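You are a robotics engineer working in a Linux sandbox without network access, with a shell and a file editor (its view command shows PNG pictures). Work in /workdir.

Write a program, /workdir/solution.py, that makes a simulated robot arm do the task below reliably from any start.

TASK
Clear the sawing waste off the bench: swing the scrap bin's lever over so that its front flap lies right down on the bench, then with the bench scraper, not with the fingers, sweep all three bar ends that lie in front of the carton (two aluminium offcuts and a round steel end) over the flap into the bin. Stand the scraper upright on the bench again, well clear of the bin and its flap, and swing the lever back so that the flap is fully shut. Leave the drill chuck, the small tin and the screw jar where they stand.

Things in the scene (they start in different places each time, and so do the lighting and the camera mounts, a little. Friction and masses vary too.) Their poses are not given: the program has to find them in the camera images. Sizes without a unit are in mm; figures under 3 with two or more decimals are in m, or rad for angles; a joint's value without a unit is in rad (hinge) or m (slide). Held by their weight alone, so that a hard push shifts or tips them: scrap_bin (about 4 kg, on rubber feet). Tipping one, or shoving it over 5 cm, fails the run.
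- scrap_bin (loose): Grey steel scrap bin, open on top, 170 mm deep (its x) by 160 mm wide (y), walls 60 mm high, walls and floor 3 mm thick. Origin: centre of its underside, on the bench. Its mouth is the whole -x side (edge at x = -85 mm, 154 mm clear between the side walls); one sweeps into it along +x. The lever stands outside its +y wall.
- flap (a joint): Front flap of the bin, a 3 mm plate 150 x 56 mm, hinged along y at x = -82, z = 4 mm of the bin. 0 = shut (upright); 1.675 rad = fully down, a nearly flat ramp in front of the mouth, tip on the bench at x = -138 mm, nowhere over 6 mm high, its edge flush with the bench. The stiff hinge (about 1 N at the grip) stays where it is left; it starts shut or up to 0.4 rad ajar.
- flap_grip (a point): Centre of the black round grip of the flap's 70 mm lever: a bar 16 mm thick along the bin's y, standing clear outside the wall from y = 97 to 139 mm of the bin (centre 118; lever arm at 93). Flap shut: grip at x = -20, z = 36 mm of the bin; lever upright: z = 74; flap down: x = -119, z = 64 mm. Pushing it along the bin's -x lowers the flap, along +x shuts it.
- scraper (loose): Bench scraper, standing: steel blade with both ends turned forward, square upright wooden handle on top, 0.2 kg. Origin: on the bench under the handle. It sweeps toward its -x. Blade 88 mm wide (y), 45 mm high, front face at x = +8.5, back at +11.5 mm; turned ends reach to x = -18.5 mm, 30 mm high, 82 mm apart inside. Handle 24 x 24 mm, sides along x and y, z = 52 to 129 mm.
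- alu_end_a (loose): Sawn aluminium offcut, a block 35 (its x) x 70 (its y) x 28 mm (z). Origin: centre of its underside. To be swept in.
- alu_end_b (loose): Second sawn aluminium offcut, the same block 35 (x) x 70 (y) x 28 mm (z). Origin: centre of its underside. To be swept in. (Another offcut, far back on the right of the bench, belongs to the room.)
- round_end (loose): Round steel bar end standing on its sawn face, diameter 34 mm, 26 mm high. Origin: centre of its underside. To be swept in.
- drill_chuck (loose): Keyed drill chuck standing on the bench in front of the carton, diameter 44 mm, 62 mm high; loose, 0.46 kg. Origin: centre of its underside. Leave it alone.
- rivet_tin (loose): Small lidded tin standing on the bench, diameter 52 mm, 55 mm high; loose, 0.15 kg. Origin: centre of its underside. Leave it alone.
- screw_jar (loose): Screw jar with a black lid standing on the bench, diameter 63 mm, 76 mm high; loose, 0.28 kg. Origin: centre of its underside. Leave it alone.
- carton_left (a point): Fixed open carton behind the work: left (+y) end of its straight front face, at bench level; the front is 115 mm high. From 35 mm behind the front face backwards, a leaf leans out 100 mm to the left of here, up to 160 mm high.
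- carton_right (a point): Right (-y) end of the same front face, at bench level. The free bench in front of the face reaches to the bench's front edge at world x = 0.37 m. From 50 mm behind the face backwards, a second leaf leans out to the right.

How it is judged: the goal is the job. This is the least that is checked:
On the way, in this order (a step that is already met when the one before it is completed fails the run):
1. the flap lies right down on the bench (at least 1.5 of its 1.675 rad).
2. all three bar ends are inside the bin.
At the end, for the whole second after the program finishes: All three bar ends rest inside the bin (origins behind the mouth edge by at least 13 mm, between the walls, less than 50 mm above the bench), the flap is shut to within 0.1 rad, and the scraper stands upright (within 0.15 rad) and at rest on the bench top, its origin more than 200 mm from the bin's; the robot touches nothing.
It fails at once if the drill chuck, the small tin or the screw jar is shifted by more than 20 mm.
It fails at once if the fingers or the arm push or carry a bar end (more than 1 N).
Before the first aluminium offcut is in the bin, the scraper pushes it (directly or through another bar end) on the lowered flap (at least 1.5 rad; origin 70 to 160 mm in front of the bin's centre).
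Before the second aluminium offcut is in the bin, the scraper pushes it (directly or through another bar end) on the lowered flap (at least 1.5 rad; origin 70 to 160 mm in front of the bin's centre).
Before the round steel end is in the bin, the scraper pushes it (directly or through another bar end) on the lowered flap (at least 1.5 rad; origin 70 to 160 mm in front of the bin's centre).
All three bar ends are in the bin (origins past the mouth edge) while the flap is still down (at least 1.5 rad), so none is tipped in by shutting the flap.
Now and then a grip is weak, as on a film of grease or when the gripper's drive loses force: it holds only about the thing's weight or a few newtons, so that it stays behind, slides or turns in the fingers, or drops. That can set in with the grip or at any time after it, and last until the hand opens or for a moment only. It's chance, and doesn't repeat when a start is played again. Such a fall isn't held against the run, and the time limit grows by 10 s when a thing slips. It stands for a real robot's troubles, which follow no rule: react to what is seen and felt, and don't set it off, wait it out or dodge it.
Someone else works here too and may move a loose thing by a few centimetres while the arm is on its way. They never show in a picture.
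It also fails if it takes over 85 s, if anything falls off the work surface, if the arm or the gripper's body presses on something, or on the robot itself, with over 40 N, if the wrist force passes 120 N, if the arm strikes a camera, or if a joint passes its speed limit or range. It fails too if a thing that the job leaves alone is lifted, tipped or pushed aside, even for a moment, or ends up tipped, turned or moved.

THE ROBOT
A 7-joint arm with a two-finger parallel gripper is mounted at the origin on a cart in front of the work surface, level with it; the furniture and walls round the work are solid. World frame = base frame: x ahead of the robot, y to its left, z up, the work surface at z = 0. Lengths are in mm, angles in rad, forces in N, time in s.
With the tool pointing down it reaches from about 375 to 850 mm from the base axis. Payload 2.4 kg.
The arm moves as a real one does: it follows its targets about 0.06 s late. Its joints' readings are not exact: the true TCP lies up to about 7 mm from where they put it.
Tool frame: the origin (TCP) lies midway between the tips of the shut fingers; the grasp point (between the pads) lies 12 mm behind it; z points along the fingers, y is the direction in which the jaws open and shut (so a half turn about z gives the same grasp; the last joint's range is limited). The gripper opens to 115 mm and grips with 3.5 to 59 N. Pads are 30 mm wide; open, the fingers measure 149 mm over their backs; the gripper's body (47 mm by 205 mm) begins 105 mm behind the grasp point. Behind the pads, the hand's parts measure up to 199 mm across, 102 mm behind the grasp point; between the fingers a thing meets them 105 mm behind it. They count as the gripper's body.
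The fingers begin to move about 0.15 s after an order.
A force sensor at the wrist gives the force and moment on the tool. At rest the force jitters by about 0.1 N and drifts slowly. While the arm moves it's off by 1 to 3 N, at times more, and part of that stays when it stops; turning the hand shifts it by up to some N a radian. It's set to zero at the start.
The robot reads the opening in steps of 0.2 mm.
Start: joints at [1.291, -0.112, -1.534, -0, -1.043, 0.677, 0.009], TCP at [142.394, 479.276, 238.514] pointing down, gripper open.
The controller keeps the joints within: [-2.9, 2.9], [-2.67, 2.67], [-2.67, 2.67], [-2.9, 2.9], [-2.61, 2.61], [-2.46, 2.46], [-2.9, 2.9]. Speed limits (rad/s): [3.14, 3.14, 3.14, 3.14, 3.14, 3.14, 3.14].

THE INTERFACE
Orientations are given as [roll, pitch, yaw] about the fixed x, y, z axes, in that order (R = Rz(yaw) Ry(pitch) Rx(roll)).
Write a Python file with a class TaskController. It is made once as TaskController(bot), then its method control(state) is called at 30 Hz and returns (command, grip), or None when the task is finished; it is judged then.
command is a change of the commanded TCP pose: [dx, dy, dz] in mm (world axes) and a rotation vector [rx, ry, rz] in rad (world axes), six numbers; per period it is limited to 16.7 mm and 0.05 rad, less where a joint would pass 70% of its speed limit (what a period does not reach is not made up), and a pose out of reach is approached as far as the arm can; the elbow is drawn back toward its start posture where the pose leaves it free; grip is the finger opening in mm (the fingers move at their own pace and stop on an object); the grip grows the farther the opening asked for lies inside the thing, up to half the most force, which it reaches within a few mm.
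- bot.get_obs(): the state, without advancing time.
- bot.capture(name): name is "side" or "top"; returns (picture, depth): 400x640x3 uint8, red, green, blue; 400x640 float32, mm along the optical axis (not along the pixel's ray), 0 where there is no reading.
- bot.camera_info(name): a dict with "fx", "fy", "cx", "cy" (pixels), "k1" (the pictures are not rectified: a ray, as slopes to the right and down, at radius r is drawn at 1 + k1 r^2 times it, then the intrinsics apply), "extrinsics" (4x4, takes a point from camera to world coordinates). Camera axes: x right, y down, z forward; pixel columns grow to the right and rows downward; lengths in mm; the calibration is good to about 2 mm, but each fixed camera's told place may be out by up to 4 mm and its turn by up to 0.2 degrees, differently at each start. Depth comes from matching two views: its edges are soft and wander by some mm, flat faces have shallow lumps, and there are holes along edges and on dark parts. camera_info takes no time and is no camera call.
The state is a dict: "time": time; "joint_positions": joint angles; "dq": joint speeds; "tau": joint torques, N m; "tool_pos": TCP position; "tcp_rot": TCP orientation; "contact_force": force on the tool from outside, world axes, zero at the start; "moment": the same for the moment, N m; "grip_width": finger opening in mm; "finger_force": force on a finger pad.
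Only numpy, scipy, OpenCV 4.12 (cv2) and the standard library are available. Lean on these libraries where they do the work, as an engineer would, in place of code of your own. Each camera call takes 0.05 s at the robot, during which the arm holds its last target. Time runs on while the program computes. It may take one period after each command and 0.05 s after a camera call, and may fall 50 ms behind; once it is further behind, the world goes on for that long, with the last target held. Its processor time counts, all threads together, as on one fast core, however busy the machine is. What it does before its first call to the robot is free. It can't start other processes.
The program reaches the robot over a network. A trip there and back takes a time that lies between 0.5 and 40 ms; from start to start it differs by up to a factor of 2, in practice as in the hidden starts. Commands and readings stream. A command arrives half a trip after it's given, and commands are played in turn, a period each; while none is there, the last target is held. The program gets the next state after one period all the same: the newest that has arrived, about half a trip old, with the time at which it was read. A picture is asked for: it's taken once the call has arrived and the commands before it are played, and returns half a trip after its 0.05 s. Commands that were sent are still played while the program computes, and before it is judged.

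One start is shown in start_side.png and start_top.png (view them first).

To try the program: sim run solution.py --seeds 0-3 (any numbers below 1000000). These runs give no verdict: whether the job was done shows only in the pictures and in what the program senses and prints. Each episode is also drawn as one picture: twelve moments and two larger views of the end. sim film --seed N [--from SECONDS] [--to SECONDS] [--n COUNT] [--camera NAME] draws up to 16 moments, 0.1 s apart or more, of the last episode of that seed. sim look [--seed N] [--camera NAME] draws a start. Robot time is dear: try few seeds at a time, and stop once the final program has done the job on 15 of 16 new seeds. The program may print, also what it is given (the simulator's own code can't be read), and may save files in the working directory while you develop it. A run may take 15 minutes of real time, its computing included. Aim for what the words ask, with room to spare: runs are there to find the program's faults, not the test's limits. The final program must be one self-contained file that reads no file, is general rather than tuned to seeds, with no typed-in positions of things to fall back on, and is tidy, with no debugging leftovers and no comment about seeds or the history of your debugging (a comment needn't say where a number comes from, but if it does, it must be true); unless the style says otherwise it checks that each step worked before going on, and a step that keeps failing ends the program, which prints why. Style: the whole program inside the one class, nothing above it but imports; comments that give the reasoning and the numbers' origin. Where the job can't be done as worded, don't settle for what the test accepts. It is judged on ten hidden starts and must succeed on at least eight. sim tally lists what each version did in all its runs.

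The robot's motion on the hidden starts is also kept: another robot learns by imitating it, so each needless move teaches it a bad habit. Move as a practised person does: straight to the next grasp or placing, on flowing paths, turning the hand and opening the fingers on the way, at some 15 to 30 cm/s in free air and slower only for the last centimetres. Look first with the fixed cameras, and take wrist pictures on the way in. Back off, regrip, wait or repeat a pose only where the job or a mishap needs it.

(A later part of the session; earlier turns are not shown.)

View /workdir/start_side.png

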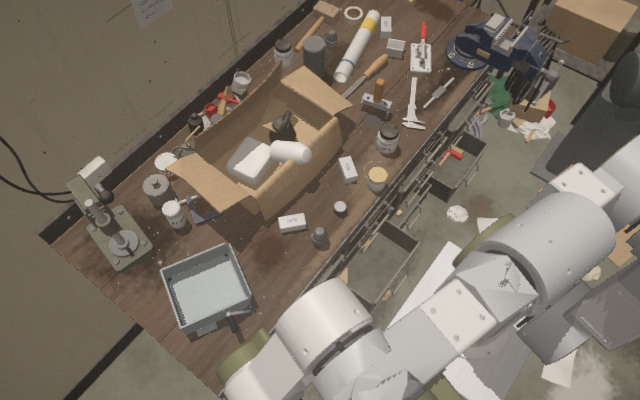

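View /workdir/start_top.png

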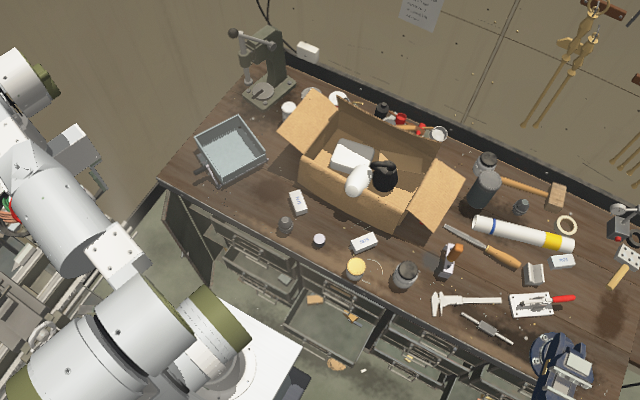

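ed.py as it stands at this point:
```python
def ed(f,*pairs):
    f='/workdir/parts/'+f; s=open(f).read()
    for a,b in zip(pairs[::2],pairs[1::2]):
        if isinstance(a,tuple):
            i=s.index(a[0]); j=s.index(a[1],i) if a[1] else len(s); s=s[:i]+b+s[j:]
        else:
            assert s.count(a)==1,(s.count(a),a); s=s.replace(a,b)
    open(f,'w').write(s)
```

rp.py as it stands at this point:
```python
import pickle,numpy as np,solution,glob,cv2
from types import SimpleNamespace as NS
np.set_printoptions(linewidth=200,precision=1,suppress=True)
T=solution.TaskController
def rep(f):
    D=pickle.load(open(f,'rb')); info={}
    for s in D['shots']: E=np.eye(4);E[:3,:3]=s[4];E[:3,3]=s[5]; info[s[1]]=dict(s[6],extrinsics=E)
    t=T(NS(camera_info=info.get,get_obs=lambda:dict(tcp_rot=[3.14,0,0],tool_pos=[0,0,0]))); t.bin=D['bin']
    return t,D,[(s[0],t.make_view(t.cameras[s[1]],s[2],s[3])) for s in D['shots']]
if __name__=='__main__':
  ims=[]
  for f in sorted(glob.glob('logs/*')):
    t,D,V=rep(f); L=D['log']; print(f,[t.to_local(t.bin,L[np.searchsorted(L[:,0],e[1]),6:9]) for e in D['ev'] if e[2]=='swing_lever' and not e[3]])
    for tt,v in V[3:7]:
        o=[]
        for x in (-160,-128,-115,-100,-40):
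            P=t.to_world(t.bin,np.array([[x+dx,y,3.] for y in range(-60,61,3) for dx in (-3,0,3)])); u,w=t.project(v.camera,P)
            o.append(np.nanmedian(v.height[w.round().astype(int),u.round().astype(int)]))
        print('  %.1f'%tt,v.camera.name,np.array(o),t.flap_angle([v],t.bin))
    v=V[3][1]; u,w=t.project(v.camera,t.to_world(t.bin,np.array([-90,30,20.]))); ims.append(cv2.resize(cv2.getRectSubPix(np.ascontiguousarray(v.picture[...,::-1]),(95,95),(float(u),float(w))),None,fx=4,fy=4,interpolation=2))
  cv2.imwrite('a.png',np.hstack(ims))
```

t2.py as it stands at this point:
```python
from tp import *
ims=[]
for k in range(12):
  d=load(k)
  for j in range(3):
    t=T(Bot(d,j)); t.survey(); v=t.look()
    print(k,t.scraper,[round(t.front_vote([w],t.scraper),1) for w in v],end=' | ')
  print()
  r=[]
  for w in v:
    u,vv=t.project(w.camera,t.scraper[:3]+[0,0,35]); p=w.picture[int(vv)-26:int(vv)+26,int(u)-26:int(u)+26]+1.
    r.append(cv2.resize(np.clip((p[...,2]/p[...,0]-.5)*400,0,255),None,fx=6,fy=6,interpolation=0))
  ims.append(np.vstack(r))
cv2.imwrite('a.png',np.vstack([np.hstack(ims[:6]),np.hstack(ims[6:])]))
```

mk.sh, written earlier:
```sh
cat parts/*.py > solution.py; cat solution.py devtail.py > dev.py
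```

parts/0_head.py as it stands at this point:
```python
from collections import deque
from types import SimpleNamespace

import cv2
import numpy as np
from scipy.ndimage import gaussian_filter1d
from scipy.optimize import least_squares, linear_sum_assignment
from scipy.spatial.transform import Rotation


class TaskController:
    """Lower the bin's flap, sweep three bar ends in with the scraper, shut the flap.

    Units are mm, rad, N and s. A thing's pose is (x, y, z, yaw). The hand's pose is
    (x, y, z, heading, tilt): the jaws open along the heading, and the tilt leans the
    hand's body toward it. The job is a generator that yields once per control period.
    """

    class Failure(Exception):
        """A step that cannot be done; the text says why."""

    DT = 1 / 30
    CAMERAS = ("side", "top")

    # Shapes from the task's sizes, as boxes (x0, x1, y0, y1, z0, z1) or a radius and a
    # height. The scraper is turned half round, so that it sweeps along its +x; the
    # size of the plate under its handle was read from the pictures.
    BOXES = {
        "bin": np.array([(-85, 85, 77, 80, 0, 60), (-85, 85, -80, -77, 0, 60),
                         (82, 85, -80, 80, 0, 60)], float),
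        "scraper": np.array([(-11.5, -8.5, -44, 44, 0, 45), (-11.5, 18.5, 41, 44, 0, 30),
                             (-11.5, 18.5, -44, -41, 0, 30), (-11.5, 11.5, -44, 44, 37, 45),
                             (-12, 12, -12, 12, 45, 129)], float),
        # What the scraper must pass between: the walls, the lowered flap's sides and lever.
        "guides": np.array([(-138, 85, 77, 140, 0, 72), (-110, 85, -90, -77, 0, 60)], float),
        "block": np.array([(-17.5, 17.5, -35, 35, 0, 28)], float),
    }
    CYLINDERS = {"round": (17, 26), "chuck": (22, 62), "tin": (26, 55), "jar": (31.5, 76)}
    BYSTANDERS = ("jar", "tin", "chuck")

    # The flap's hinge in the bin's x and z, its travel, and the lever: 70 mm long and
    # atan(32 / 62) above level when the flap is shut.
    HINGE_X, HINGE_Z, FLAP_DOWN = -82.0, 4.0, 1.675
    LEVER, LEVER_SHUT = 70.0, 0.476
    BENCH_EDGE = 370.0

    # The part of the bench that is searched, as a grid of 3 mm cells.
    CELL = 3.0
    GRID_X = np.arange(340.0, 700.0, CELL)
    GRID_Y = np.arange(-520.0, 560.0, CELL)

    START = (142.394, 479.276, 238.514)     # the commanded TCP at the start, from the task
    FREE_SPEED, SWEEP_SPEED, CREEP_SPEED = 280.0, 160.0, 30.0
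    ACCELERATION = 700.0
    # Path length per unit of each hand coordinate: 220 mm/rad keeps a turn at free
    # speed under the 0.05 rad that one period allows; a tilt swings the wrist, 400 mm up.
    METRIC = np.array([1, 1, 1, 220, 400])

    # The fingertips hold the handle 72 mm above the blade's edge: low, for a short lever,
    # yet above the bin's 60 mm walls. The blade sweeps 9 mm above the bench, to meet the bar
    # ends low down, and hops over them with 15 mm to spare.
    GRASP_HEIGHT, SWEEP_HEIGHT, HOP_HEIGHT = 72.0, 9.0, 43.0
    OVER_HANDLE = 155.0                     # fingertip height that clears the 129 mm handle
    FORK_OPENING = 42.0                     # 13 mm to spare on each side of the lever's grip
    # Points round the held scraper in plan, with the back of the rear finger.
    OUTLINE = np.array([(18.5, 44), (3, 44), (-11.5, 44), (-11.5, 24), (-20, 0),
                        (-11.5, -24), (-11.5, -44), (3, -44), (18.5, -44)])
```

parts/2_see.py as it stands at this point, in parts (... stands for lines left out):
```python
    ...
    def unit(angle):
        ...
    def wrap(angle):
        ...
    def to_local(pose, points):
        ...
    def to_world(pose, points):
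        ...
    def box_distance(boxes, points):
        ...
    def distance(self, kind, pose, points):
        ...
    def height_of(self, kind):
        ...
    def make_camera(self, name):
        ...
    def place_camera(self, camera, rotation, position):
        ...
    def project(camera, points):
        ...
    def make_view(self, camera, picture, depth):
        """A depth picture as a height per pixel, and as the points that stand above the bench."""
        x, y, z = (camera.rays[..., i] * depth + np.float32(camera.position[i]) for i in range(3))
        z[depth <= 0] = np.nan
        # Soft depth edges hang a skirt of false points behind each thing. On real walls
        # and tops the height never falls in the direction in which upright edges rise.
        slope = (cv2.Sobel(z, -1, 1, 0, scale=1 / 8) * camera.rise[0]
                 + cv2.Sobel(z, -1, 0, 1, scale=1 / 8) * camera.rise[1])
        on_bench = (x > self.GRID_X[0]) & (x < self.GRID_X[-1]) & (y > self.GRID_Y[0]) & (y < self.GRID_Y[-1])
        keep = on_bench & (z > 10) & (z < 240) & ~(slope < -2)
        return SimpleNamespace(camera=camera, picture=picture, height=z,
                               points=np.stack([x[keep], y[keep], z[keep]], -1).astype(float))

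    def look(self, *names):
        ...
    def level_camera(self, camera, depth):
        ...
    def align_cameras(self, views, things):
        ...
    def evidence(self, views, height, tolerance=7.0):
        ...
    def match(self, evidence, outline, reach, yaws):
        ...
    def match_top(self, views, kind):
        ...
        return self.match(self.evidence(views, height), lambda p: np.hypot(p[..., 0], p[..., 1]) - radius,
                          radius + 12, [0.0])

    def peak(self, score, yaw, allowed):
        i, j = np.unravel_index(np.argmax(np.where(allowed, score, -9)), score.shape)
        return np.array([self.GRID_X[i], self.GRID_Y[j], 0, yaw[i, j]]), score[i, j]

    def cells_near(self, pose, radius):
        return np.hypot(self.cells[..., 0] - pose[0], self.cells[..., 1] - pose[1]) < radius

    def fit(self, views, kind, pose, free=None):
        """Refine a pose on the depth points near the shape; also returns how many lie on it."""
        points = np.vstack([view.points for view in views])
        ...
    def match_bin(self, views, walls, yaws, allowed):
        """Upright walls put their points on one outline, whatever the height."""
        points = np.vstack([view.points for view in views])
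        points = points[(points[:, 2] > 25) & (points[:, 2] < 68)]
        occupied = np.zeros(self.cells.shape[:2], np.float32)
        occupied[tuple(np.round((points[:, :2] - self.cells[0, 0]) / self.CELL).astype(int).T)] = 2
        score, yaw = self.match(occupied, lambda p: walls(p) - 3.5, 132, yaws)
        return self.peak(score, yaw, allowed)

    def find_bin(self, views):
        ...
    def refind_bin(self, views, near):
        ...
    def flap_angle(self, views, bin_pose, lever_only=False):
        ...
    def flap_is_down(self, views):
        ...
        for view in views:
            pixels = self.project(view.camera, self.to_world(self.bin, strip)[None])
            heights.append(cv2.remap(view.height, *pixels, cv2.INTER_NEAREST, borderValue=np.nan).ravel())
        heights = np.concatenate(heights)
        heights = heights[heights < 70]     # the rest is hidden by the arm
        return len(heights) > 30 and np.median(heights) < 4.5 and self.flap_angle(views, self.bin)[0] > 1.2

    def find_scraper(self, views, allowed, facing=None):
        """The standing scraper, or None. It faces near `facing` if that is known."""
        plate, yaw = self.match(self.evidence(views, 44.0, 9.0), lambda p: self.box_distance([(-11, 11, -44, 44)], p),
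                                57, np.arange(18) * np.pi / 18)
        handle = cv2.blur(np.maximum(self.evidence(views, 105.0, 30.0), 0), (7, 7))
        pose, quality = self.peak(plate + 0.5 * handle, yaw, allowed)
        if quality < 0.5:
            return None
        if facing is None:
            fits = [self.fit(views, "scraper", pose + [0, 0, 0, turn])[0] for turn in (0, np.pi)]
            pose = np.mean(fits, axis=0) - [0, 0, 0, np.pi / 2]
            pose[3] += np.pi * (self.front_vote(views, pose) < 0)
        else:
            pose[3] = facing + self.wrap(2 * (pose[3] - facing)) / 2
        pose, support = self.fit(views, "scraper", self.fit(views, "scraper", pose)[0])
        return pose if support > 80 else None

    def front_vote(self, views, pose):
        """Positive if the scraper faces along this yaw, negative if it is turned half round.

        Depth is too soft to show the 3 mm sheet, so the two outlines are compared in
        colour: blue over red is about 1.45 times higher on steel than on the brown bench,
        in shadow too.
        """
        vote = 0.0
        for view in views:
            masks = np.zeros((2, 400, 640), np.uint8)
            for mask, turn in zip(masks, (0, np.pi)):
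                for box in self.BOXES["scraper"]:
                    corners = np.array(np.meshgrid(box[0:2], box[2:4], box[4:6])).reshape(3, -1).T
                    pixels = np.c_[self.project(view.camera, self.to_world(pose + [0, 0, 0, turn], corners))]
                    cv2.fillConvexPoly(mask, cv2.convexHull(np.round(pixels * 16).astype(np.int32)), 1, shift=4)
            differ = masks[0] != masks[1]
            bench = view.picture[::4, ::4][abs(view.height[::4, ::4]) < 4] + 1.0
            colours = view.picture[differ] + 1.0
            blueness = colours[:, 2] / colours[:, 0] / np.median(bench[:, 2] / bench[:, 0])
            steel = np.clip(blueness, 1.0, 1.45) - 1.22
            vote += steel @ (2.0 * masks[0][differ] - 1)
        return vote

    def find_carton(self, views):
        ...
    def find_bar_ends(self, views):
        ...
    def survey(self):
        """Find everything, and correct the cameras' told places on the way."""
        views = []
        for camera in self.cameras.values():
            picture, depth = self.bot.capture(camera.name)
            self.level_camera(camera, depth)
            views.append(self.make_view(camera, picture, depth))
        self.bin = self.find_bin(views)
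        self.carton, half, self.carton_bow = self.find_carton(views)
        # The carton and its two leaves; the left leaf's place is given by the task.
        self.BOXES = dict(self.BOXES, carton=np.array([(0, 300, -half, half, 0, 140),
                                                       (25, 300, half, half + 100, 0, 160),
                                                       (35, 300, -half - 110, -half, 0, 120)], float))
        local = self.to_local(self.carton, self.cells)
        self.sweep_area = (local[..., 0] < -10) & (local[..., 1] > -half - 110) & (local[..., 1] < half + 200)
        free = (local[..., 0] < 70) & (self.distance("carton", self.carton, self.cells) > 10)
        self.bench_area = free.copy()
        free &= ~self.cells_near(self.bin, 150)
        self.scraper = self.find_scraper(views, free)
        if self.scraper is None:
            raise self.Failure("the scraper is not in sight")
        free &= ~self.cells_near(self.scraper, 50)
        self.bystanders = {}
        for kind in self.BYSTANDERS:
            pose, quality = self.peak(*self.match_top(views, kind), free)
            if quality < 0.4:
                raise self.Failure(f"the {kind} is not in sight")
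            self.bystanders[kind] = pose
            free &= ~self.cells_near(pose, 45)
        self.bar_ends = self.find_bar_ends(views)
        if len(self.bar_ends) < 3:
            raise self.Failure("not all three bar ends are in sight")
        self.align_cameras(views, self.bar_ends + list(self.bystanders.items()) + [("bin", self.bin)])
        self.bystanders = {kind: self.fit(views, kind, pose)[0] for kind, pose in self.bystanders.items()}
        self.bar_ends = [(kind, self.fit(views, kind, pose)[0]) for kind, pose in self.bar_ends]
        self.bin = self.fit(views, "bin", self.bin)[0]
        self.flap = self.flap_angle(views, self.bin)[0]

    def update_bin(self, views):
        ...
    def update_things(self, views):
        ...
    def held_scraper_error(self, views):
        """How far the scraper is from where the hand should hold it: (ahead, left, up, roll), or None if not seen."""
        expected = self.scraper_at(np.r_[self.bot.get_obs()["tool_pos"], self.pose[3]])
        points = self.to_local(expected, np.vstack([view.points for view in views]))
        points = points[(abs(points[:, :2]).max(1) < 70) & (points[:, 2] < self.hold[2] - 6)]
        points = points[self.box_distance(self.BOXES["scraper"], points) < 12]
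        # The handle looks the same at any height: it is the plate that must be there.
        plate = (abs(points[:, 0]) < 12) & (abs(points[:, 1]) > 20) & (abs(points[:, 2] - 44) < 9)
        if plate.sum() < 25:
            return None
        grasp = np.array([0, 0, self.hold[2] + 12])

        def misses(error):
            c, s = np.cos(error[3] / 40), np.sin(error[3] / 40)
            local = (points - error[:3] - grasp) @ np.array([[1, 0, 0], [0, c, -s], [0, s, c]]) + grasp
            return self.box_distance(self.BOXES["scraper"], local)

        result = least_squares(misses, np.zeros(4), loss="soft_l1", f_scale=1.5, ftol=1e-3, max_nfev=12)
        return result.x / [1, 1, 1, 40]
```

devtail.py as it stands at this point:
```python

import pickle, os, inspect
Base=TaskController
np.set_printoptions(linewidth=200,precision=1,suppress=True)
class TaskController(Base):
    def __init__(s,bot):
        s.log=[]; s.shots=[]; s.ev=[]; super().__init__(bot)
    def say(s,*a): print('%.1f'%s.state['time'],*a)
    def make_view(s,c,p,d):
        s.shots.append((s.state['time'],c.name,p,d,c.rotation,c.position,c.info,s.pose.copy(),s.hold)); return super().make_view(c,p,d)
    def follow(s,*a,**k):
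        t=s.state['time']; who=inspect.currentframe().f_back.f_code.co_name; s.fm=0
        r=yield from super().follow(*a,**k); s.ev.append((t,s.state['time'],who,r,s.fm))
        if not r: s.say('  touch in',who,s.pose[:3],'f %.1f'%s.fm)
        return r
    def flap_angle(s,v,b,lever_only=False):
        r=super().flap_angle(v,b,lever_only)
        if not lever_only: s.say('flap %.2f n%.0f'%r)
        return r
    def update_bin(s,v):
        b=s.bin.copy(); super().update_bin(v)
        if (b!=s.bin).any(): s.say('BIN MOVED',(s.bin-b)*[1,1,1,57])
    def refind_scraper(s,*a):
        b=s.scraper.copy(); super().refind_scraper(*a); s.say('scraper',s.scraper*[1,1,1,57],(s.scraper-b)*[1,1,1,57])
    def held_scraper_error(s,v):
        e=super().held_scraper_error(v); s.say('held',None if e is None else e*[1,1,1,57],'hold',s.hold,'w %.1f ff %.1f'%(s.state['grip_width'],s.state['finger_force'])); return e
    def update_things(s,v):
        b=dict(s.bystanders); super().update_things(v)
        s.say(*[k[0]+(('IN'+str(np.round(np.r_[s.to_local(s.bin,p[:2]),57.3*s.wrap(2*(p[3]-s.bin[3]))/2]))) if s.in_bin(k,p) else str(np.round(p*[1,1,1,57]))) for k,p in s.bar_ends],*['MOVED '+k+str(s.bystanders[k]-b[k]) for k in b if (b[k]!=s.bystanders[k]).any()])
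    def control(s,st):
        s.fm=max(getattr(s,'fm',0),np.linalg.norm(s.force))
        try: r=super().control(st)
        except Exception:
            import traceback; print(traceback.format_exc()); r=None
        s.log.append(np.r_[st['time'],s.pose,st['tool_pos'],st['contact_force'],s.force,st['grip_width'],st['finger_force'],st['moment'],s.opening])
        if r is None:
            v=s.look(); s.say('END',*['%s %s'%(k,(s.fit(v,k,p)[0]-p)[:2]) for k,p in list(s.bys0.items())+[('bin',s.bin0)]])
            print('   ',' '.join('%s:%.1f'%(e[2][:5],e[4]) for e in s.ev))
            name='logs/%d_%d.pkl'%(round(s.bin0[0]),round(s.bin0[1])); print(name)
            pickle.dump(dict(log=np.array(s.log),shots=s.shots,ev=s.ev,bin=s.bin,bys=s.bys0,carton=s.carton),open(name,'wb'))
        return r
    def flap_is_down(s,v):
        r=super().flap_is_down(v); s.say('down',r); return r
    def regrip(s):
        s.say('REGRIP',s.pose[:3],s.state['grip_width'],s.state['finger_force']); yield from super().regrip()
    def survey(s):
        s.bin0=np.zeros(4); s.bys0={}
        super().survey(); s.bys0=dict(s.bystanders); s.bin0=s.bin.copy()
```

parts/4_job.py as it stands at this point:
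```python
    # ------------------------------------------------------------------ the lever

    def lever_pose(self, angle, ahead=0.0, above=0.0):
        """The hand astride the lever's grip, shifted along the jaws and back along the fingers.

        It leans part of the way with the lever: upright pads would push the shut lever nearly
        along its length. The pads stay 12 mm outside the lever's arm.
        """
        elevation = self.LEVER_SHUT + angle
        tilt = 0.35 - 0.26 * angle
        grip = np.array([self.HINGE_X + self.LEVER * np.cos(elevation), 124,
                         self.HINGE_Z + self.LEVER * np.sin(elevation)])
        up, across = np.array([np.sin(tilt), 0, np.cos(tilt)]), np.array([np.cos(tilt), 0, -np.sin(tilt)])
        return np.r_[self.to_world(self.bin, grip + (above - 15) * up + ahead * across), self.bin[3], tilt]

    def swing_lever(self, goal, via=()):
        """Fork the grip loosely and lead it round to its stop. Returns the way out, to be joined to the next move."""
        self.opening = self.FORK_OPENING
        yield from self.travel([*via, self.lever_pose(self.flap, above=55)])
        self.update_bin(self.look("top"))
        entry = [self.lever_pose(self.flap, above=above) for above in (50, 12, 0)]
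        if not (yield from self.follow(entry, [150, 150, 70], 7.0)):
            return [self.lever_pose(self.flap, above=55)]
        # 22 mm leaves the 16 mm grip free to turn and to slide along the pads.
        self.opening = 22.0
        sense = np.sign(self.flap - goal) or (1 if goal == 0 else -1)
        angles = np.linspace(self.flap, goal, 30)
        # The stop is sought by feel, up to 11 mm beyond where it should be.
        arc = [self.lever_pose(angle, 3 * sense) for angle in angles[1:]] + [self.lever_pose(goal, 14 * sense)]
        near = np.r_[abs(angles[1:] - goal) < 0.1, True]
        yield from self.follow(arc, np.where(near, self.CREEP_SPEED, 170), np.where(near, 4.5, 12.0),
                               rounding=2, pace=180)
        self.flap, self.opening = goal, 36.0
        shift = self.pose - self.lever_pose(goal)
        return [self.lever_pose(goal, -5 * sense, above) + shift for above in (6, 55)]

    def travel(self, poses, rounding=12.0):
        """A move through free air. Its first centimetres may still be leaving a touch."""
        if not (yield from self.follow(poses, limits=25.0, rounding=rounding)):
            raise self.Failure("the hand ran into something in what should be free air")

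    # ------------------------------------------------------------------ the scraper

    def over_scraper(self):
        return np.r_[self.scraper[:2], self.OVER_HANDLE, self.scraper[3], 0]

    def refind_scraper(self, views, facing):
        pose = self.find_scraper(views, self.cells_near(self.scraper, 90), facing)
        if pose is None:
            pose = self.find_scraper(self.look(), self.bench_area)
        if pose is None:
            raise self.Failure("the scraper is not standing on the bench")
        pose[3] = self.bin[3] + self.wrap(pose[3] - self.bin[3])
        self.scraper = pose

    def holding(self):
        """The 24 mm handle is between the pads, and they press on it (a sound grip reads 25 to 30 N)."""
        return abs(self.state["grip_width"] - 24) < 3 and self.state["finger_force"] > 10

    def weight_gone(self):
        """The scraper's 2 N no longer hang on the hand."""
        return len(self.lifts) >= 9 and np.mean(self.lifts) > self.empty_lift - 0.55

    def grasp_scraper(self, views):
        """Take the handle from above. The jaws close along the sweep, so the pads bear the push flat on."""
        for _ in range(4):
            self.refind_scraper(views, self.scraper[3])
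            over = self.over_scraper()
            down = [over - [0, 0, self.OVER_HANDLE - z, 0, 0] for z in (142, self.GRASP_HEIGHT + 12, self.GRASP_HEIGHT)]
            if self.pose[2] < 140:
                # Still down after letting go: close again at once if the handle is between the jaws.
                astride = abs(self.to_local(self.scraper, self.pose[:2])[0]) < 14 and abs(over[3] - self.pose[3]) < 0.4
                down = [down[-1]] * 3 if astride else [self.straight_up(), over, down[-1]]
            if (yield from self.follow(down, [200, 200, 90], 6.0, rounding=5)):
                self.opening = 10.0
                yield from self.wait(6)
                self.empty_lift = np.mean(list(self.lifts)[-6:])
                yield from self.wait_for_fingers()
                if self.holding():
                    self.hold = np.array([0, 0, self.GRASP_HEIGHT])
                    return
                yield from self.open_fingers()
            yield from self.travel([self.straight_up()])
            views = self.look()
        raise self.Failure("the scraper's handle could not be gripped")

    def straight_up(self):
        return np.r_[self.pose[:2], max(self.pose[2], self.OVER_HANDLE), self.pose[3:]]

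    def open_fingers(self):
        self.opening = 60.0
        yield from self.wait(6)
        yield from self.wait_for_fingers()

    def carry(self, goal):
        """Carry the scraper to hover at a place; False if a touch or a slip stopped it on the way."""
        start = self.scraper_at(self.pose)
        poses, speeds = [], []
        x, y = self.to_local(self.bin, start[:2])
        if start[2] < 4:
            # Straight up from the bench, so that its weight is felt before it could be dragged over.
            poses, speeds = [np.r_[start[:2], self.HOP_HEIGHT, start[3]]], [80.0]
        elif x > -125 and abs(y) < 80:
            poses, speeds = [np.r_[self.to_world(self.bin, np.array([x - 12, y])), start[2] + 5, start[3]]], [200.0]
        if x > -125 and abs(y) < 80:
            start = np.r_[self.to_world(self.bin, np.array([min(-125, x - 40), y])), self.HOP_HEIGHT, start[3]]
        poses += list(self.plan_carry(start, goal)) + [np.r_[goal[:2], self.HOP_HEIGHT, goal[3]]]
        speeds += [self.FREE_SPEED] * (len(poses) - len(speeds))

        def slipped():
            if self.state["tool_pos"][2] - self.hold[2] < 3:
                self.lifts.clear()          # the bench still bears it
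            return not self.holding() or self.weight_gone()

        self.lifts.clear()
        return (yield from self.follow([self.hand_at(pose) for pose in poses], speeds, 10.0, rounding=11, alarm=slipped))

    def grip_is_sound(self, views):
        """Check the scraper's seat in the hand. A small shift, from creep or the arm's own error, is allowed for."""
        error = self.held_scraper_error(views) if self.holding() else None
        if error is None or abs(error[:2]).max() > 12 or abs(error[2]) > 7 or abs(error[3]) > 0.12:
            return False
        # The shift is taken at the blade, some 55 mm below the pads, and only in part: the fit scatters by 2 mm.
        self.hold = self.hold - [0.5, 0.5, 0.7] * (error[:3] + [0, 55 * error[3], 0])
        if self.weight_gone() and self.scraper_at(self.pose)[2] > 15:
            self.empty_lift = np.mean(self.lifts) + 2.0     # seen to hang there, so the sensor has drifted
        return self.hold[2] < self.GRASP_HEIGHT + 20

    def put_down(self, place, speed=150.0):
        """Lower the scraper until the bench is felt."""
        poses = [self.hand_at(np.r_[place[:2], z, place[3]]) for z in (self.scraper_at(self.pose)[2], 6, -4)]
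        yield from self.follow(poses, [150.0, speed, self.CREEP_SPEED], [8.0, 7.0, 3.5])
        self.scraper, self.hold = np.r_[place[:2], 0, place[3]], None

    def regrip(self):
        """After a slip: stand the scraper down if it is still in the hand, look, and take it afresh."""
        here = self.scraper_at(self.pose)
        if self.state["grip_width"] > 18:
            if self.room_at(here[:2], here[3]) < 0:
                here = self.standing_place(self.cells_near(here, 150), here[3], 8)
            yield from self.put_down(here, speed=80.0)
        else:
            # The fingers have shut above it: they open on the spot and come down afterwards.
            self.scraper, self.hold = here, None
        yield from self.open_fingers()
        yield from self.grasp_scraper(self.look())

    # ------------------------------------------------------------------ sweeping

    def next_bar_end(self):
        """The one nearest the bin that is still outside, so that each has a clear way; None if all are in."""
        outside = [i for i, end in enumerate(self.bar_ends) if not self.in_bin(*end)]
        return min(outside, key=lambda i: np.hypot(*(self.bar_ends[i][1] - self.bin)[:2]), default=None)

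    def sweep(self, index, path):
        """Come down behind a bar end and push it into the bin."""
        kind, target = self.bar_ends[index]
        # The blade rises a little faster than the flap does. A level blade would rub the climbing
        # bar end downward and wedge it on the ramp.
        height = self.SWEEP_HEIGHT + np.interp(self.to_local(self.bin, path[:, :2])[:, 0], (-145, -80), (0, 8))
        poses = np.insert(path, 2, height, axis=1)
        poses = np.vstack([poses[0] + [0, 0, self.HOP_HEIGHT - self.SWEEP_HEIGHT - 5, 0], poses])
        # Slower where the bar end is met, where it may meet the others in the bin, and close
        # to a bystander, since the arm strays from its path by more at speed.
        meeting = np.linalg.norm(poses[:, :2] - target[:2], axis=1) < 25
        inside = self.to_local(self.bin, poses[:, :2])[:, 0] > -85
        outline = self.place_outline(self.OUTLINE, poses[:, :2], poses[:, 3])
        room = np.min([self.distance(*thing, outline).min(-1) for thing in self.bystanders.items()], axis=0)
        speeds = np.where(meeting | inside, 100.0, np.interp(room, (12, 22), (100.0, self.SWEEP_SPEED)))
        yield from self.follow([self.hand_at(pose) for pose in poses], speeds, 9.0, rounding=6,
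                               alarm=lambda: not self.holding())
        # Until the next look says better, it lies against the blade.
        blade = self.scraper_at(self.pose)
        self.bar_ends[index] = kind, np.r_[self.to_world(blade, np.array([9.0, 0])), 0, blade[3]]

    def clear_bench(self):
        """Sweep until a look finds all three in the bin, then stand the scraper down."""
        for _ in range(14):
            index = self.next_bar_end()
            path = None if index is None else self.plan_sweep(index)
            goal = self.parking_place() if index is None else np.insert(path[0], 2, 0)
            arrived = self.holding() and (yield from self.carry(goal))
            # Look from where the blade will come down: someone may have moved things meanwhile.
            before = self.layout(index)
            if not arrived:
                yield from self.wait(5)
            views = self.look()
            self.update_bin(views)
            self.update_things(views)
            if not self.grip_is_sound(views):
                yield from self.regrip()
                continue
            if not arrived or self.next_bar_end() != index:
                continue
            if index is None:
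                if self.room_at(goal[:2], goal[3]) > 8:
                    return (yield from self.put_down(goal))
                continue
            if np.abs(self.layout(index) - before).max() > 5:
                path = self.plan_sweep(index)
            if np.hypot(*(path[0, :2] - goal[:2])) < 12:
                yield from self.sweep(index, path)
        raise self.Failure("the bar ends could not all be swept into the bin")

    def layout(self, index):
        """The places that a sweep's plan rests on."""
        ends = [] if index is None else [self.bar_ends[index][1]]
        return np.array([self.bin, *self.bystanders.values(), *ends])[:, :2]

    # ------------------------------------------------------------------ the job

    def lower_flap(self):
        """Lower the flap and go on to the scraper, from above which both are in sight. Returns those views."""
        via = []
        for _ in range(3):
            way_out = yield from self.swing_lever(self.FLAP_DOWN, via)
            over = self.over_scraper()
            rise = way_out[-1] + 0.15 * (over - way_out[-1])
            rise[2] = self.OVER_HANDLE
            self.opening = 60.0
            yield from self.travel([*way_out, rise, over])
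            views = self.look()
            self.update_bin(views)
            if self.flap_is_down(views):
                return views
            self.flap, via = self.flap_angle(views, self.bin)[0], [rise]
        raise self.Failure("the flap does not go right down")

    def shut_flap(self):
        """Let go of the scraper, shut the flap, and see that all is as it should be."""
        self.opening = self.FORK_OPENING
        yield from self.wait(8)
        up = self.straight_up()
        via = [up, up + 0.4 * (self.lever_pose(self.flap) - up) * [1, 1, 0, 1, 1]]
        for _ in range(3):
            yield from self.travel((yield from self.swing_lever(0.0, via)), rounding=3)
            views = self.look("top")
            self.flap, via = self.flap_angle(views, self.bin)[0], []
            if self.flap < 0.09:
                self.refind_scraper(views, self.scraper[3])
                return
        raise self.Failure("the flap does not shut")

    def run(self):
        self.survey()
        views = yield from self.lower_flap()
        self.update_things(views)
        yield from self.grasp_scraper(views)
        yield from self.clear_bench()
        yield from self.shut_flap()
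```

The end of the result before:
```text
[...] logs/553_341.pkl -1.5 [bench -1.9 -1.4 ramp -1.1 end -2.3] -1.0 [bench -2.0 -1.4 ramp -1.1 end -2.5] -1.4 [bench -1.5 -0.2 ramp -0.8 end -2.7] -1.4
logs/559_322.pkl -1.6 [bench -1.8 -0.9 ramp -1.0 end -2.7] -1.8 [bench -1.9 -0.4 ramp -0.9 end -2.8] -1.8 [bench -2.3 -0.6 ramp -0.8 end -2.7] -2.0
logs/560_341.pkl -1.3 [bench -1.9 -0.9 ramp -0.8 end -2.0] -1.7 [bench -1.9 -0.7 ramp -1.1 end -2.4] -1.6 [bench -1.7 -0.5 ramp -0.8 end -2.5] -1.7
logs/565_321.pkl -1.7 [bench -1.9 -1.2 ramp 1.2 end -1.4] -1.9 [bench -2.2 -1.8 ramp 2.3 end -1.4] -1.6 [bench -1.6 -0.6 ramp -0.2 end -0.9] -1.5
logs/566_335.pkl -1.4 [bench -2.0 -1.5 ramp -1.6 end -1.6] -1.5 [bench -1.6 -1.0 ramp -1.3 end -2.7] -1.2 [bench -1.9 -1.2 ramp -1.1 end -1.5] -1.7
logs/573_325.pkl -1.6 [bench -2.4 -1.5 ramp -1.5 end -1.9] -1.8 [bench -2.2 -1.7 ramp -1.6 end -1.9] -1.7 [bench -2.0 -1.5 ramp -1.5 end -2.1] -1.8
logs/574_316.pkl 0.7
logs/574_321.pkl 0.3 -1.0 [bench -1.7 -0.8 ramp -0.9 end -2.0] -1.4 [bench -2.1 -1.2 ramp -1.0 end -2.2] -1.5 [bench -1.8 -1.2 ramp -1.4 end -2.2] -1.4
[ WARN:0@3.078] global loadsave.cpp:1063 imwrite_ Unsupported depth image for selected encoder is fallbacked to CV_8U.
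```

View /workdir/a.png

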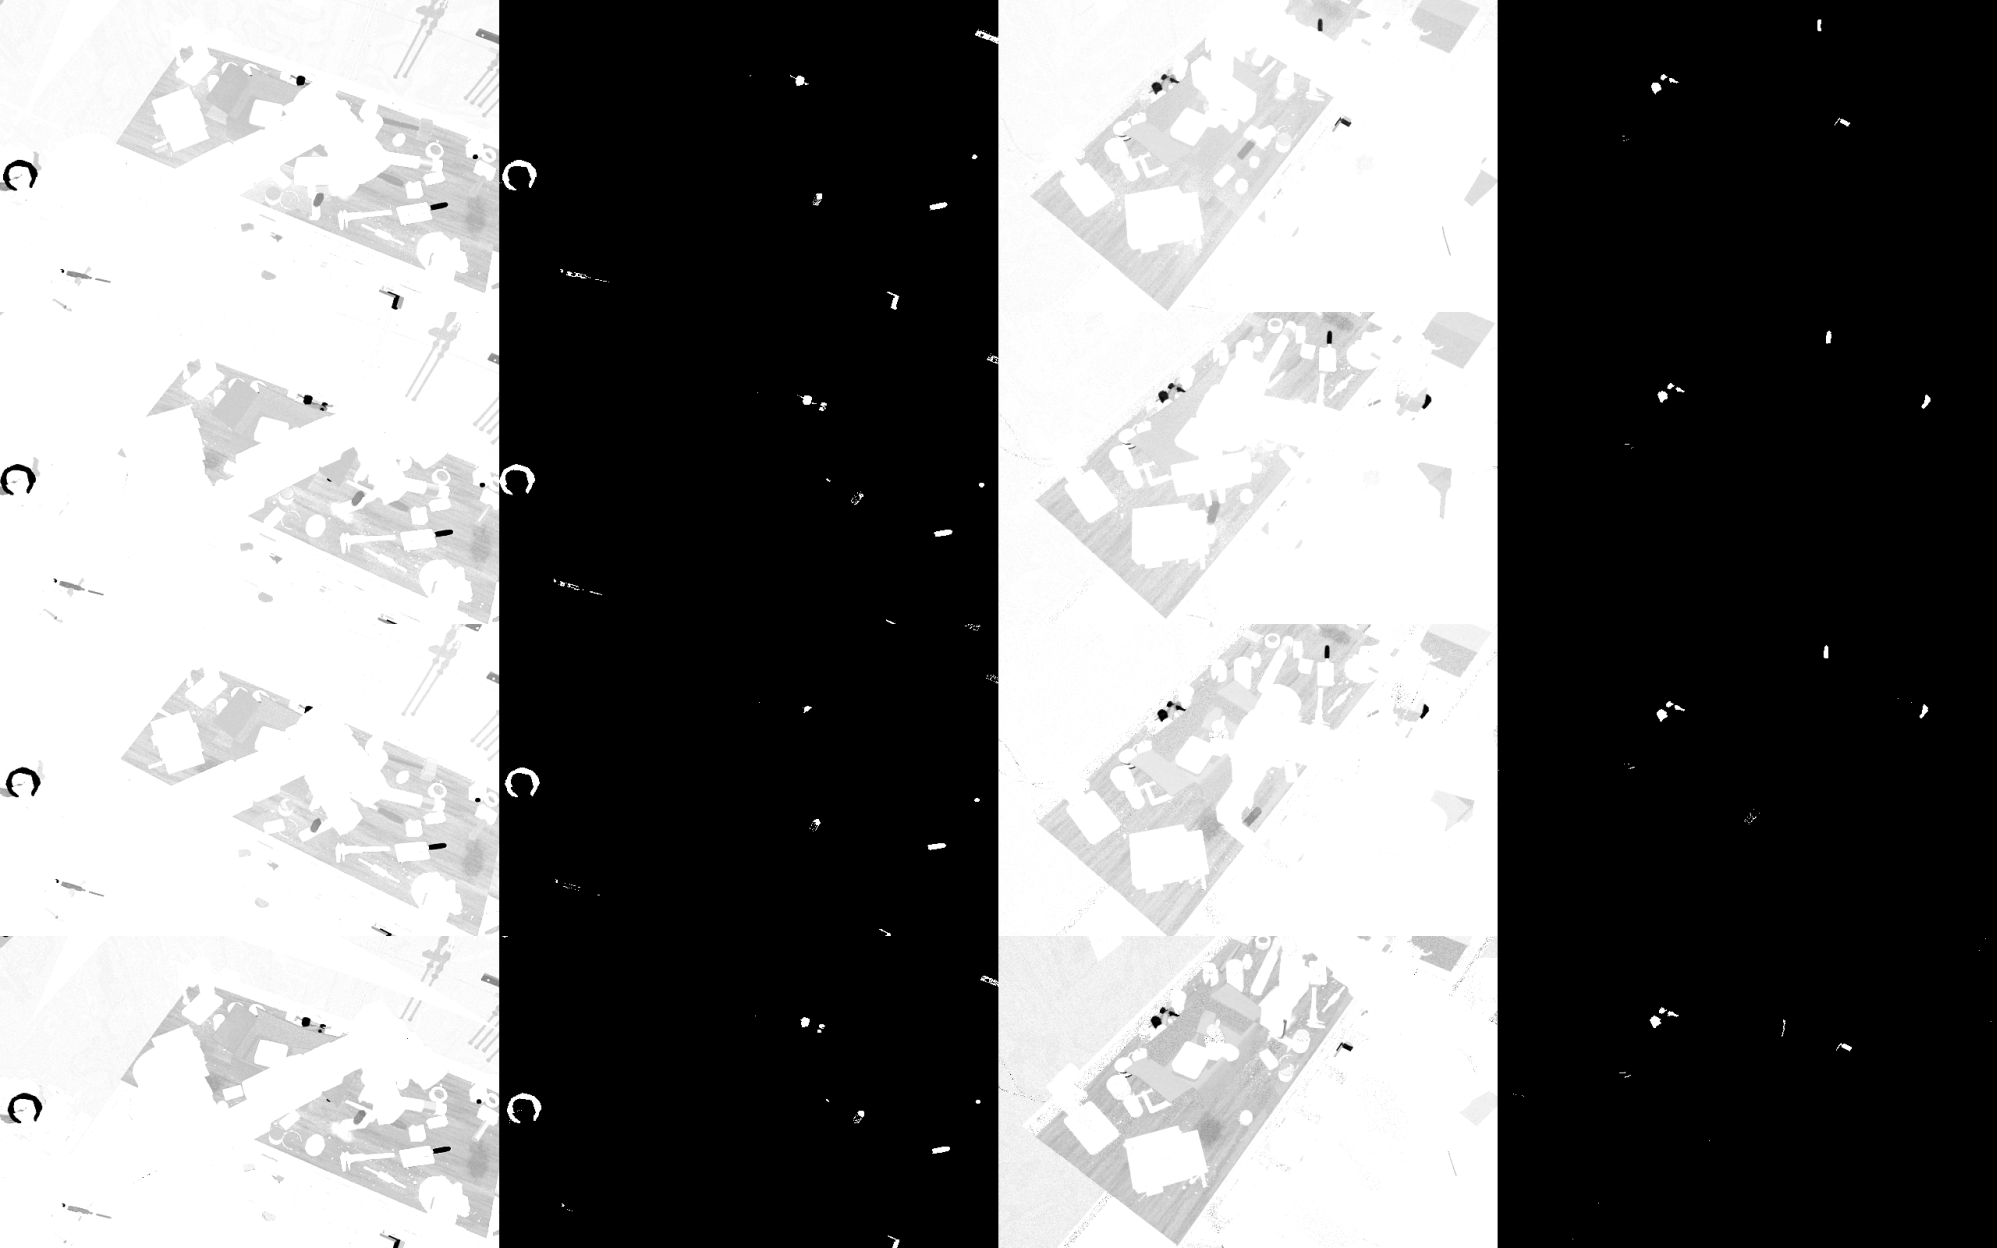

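```bash
cd /workdir; python3 - <<'E'
from ed import ed
ed('0_head.py','''    CYLINDERS =''','''    # The toppled scraper, with its handle along +x from the blade's edge.
    BOXES["on its back"] = BOXES["scraper"][:, [4, 5, 2, 3, 0, 1]] + [0, 0, 0, 0, 12, 12]
    BOXES["on its front"] = BOXES["scraper"][:, [4, 5, 2, 3, 1, 0]] * [1, 1, 1, 1, -1, -1] + [0, 0, 0, 0, 16, 16]
    CYLINDERS =''')
ed('2_see.py','''        return SimpleNamespace(camera=camera, picture=picture, height=z,
''','''        # Colours are taken relative to the bench's, which cancels the light's tint. In the
        # pictures, green over red is 0.85 of the bench's on the scraper's handle and 1 on the carton.
        bench = picture[::3, ::3][(on_bench & (abs(z) < 4))[::3, ::3]] + 1.0
        tint = np.median(bench / bench[:, :1], axis=0)
        wood = picture[keep][:, 1] < 0.915 * tint[1] * picture[keep][:, 0]
        return SimpleNamespace(camera=camera, picture=picture, tint=tint, height=z, wood=wood,
''',
'''            bench = view.picture[::4, ::4][abs(view.height[::4, ::4]) < 4] + 1.0
''','',' / np.median(bench[:, 2] / bench[:, 0])',' / view.tint[2]',
('        plate, yaw = self.match(self.evidence(views, 44.0','        if facing is None'),'''        wood = self.wood_points(views)
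        handle = cv2.boxFilter(self.count_in_cells(wood[wood[:, 2] > 55]), -1, (11, 11), normalize=False)
        plate, yaw = self.match(self.evidence(views, 44.0, 9.0), lambda p: self.box_distance([(-11, 11, -44, 44)], p),
                                57, np.arange(18) * np.pi / 18)
        pose, quality = self.peak(plate, yaw, allowed & (handle > max(15, 0.6 * handle[allowed].max())))
        if quality < 0.25:
            return None
''',
'''    def find_scraper(''','''    def wood_points(self, views):
        """The points that have the colour of the scraper's handle."""
        return np.vstack([view.points[view.wood] for view in views])

    def find_scraper(''',
'''    def front_vote(''','''    def find_toppled_scraper(self, views):
        """How and where the scraper lies, as (kind, pose), or None."""
        wood = self.wood_points(views)
        wood = wood[wood[:, 2] < 50]
        density = cv2.boxFilter(self.count_in_cells(wood), -1, (15, 15), normalize=False)
        spot, count = self.peak(density, density * 0, self.bench_area)
        if count < 40:
            return None
        wood = wood[np.linalg.norm(wood[:, :2] - spot[:2], axis=1) < 70, :2]
        axis = np.linalg.svd(wood - wood.mean(0), full_matrices=False)[2][0]
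        fits = []
        for along in (axis, -axis):
            # The middle of the handle is 92 mm from the blade's edge.
            guess = np.r_[wood.mean(0) - 92 * along, 0, np.arctan2(along[1], along[0])]
            fits += [(kind, *self.fit(views, kind, guess, free=[0, 1, 3])) for kind in ("on its back", "on its front")]
        return max(fits, key=lambda fit: fit[2])[:2]

    def front_vote(''',
('        points = points[(points[:, 2] > 25) &','        score, yaw = self.match(occupied'),'''        occupied = 2 * np.minimum(self.count_in_cells(points[(points[:, 2] > 25) & (points[:, 2] < 68)]), 1)
''',
'''    def cells_near(''','''    def count_in_cells(self, points):
        counts = np.zeros(self.cells.shape[:2], np.float32)
        index = np.round((points[:, :2] - self.cells[0, 0]) / self.CELL).astype(int)
        np.add.at(counts, tuple(np.clip(index, 0, np.array(counts.shape) - 1).T), 1)
        return counts

    def cells_near(''',
('        points = self.to_local(expected','        if plate.sum'),'''        points = self.to_local(expected, np.vstack([view.points for view in views]))
        wood = np.concatenate([view.wood for view in views])
        near = (abs(points[:, :2]).max(1) < 70) & (points[:, 2] < self.hold[2] - 6)
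        near[near] = self.box_distance(self.BOXES["scraper"], points[near]) < 12
        points, wood = points[near], wood[near]
        # The handle looks the same at any height: it is the steel plate that must be there.
        plate = ~wood & (abs(points[:, 0]) < 12) & (abs(points[:, 1]) > 20) & (abs(points[:, 2] - 44) < 9)
''','if plate.sum() < 25:','if plate.sum() < max(25, 2 * (wood & (points[:, 2] < 40)).sum()):')
ed('4_job.py',('    def refind_scraper','    def holding'),'''    def refind_scraper(self, views):
        """Update the standing scraper's pose; False if it is not standing on the bench."""
        pose = self.find_scraper(views, self.bench_area | self.cells_near(self.scraper, 60), self.scraper[3])
        if pose is not None:
            self.scraper = pose
        return pose is not None

    def stand_scraper_up(self):
        """Pinch a toppled scraper lightly by the handle's end and swing it up about the blade's edge."""
        toppled = self.find_toppled_scraper(self.look())
        if toppled is None:
            raise self.Failure("the scraper is neither standing nor lying on the bench")
        kind, pose = toppled
        heading = self.easy_heading(pose[3] + np.pi / 2, np.pi)
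        # Only the pads' corners take hold, so that the handle can turn between them. The arc
        # ends 3 mm low, which presses the scraper flat onto its base.
        arc = []
        for angle in np.linspace(0, np.pi / 2, 16):
            c, s = np.cos(angle), np.sin(angle)
            tip = np.array([122 * c - 17 * s + 8, 0, 119 * s + 17 * c - 9])
            arc.append(np.r_[self.to_world(pose, tip), heading, 0])
        self.opening = self.FORK_OPENING
        yield from self.travel([np.r_[arc[0][:2], self.OVER_HANDLE, heading, 0]])
        if (yield from self.follow([arc[0] + [0, 0, 35, 0, 0], arc[0]], [200.0, 70.0], 5.0)):
            self.opening = 23.5
            yield from self.wait(6)
            yield from self.wait_for_fingers()
            yield from self.follow(arc[1:], 110.0, 12.0)
            self.opening = self.FORK_OPENING
            yield from self.wait(9)
        facing = self.easy_heading(pose[3] + np.pi * (kind == "on its back"), 2 * np.pi)
        self.scraper = np.r_[self.to_world(pose, np.array([-15.0, 0])), 0, facing]
        yield from self.travel([self.straight_up()])
        self.opening = 60.0
        yield from self.travel([self.over_scraper()])

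    def easy_heading(self, heading, period):
        """Of the equivalent headings, the one nearest the sweep's, where the last joint is mid-range."""
        return np.pi / 2 + (heading - np.pi / 2 + period / 2) % period - period / 2

''',
('        for _ in range(4):\n            self.refind','            over = self.over_scraper()'),'''        for _ in range(5):
            if not self.refind_scraper(views):
                if self.pose[2] < self.OVER_HANDLE:
                    yield from self.travel([self.straight_up()])
                if not self.refind_scraper(self.look()):
                    yield from self.stand_scraper_up()
                views = self.look()
                continue
''',
'''            if self.pose[2] < 140:
''','''            if np.hypot(*(over - self.pose)[:2]) > 25 or abs(over[3] - self.pose[3]) > 0.4:
                down[0] = over
            if self.pose[2] < 140:
''',
'''                down = [down[-1]] * 3 if''','''                astride = astride and np.hypot(*(over - self.pose)[:2]) < 30
                down = [down[-1]] * 3 if''',
('        poses, speeds = [], []\n','        poses += list'),'''        poses, speeds = [], []
        x, y = self.to_local(self.bin, start[:2])
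        if start[2] < 25:
            # Up first, so that its weight is felt before it could be dragged over; after a
            # sweep, also a little back from the bar end.
            back = 0 if start[2] < 4 else 9
            poses = [np.r_[start[:2] - back * self.unit(start[3]), self.HOP_HEIGHT, start[3]]]
            speeds = [120.0 if back else 80.0]
        if x > -125 and abs(y) < 80:
            start = np.r_[self.to_world(self.bin, np.array([min(-125, x - 40), y])), self.HOP_HEIGHT, start[3]]
''',
'''                self.refind_scraper(views, self.scraper[3])
                return
''','''                if not (self.refind_scraper(views) or self.refind_scraper(self.look())):
                    raise self.Failure("the scraper is not seen standing on the bench")
                return
''',
'''        self.survey()
''','''        self.survey()
        self.scraper[3] = self.easy_heading(self.scraper[3], 2 * np.pi)
''',
'''        if self.state["grip_width"] > 18:
''','''        if self.state["grip_width"] > 18 and self.hold is not None:
''' if False else '''        if self.state["grip_width"] > 18:
''')
ed('2_see.py','''        self.bench_area = free.copy()
''','''        self.bench_area = free | self.cells_near(self.bin, 120)
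''')
s=open('devtail.py').read()
s=s.replace("super().refind_scraper(*a); s.say('scraper',s.scraper*[1,1,1,57],(s.scraper-b)*[1,1,1,57])","r=super().refind_scraper(*a); s.say('scraper',r,s.scraper*[1,1,1,57],(s.scraper-b)*[1,1,1,57]); return r\n    def find_toppled_scraper(s,v):\n        r=super().find_toppled_scraper(v); s.say('TOPPLED',r); return r")
open('devtail.py','w').write(s)
E
sh mk.sh; cat > t5.py <<'E'
from rp import *
import itertools
for f in sorted(glob.glob('logs/*')):
    t,D,V=rep(f); t.carton=D['carton']; v0=[V[0][1],V[1][1]]; c,half,t.carton_bow=t.find_carton(v0)
    loc=t.to_local(c,t.cells); t.bench_area=(loc[...,0]<70)&((loc[...,0]<-10)|(abs(loc[...,1])>half+120))|t.cells_near(t.bin,120)
    print(f)
    for tt,g in itertools.groupby(zip(V,D['shots']),key=lambda a:a[0][0]):
        g=list(g); v=[a[0][1] for a in g][:2]; s=g[0][1]; w=t.wood_points(v)
        if s[8] is not None:
            t.hold=s[8]; t.pose=s[7]; t.bot.get_obs=lambda:dict(tool_pos=s[7][:3]); e=t.held_scraper_error(v); print('  H%.0f'%tt,None if e is None else e*[1,1,1,57],end='')
        else:
            p=t.find_scraper(v,t.bench_area,1.57); q=t.find_toppled_scraper(v) if p is None else ''
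            n=0 if p is None else ((np.hypot(*(w[:,:2]-p[:2]).T)<20)&(w[:,2]>55)).sum()
            print('  S%.0f'%tt,None if p is None else p[:2].round(),n,q,end='')
    print()
E
python3 t5.py; python3 t2.py | cut -c1-60 | tr '\n' ' '
```

```text
logs/544_327.pkl
  S0 [ 563. -402.] 312   S3 [ 564. -402.] 162   S9 [ 563. -402.] 327   H14 [ 0.7 -1.6  1.6  0.8]  H19 None  H20 None  H22 None  S23 [441.  65.] 157   S28 [435.  72.] 126   S33 [464.  82.] 91   S38 [462.  77.] 73   S42 [464.  79.] 67 
logs/545_316.pkl
  S0 [ 542. -411.] 188   S3 [ 542. -413.] 108   S9 [ 541. -411.] 166   H13 [ 2.6  2.   2.5 -1.4]  H19 [ 1.3  1.9 -1.1 -0.5]  H26 [ 0.4 -3.3 -0.8  2.7]  H33 [ 1.4 -4.6  1.6  1.8]  S37 [474. -11.] 127   S40 [475. -11.] 300 
logs/548_345.pkl
  S0 [ 443. -305.] 295   S3 [ 444. -306.] 127   S9 [ 444. -304.] 300   H13 [ 1.7 -2.9  0.3  0.8]  H18 None  S20 None 0 ('on its back', array([411.3, 146.3,   0. ,  -1.6]))  S25 None 0 ('on its back', array([410.7, 146. ,   0. ,  -1.6]))  S32 None 0 ('on its back', array([410.7, 146. ,   0. ,  -1.6]))  S38 None 0 ('on its back', array([410.9, 146.2,   0. ,  -1.6]))  S43 None 0 ('on its back', array([410.1, 146.9,   0. ,  -1.6]))
logs/553_320.pkl
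  S0 [ 440. -314.] 294   S3 [ 440. -313.] 151   S9 [ 440. -315.] 301   H13 [-0.2  0.4 -0.4  0.3]  H19 [-2.4 -0.9  0.3 -0.1]  H26 [ 3.4 -3.5  0.7  2.3]  H33 [4.1 0.5 1.6 1.8]  S36 [435.   0.] 136   S40 [434.  -0.] 213 
logs/553_341.pkl
  S0 [ 434. -327.] 283   S3 [ 434. -330.] 137   S8 [ 434. -326.] 270   H12 [ 0.2  4.6  1.7 -1. ]  H18 [-0.6 -2.4 -0.3  1.6]  H25 [ 0.6  1.1  0.4 -1.3]  H31 [ 2.  -2.5  2.1  1.7]  S35 [478.  -8.] 139   S38 [479.  -8.] 266 
logs/559_322.pkl
  S0 [ 567. -398.] 266   S3 [ 566. -400.] 127   S9 [ 567. -397.] 269   H13 [ 2.4 -0.7  1.6  3.1]  H19 [ 1.  -0.5  0.6 -1.1]  H26 [ 1.3 -1.9  0.5  2.2]  H32 [ 2.2 -2.7  1.6  0.9]  S36 [479.   9.] 131   S39 [479.   9.] 296 
logs/560_341.pkl
  S0 [ 562. -403.] 224   S3 [ 562. -405.] 141   S9 [ 563. -404.] 220   H14 [ 0.4 -0.8  2.2  1.4]  H20 [ 1.4 -2.8 -0.2  1.8]  H27 [-0.1 -1.9  1.1  1.9]  H34 [ 0.9  3.3  0.5 -1.3]  S37 [481.  -4.] 139   S40 [480.  -3.] 245 
logs/565_321.pkl
  S0 [ 459. -299.] 305   S3 [ 461. -303.] 126   S9 [ 459. -298.] 234   H13 [ 0.   0.8  0.  -0.3]  H21 [ 1.3 -0.2 -3.4 -1.3]  H30 [ 2.3 -2.9 -5.5 -0.5]  H41 [ 2.5  0.4 -2.2  0.7]  S44 [484.  -9.] 132   S48 [483.  -9.] 303 
logs/566_335.pkl
  S0 [ 565. -413.] 277   S3 [ 566. -413.] 143   S9 [ 564. -414.] 274   H13 [-0.7  2.6  0.7  1. ]  H20 [ 0.7 -2.5 -0.3  2.2]  H27 [ 0.3  1.7  0.4 -0.6]  H34 [ 1.5 -0.3 -0.8  2.1]  S37 [475.  -5.] 138   S40 [474.  -5.] 295 
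logs/573_325.pkl
  S0 [ 563. -396.] 292   S3 [ 561. -395.] 154   S9 [ 561. -395.] 282   H13 [-1.   0.9  1.2  0.5]  H20 [ 0.1 -2.5 -0.1  1. ]  H27 [1.3 0.  1.  1.2]  H34 [ 0.9 -3.2  2.8  0.8]  S38 [471. -13.] 145   S41 [472. -12.] 233 
logs/574_316.pkl
  S0 [ 430. -318.] 289   S3 [ 431. -320.] 135   S9 [ 430. -316.] 234   H12 None  S14 None 0 ('on its front', array([ 493.2, -155.1,    0. ,    1.5]))  S18 None 0 ('on its front', array([ 494.9, -155.9,    0. ,    1.5]))  S20 None 0 ('on its front', array([ 495.7, -156. ,    0. ,    1.5]))  S21 None 0 ('on its front', array([ 495.9, -156. ,    0. ,    1.5]))  S23 None 0 ('on its front', array([ 493.7, -155.4,    0. ,    1.5]))
logs/574_321.pkl
  S0 [ 562. -393.] 274   S3 [ 563. -393.] 130   S9 [ 562. -393.] 284   H11 None  S13 [ 563. -390.] 290   H15 [ 0.6  2.  -2.2 -1.8]  S16 [ 565. -387.] 291   H20 [ 3.5 -3.   2.5  2.9]  H26 [-1.4 -3.4  2.4  0.3]  H33 [ 1.6 -0.5  0.9  0.1]  H40 [ 2.2 -1.5  2.1  1.1]  S43 [486.  10.] 144   S46 [486.   8.] 239 
0 [ 558.89 -405.71    0.      2.56] [np.float64(20.4), np.fl 1 [ 459.95 -298.41    0.      1.85] [np.float64(24.4), np.fl 2 [ 440.16 -313.59    0.      0.76] [np.float64(10.4), np.fl 3 [ 562.11 -404.26    0.      1.98] [np.float64(20.0), np.fl 4 [ 560.21 -394.01    0.      0.96] [np.float64(9.7), np.flo 5 [ 564.42 -412.87    0.      0.59] [np.float64(2.1), np.flo 6 [ 566.42 -398.24    0.      1.46] [np.float64(19.6), np.fl 7 [ 560.99 -402.34    0.      1.64] [np.float64(19.2), np.fl 8 [ 435.47 -328.59    0.      1.47] [np.float64(25.6), np.fl 9 [ 563.15 -392.97    0.      0.73] [np.float64(2.9), np.flo 10 [ 426.95 -313.53    0.      2.03] [np.float64(27.6), np.f 11 [ 560.84 -401.48    0.      0.79] [np.float64(5.5), np.fl 
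[ WARN:0@14.667] global loadsave.cpp:1063 imwrite_ Unsupported depth image for selected encoder is fallbacked to CV_8U.
```

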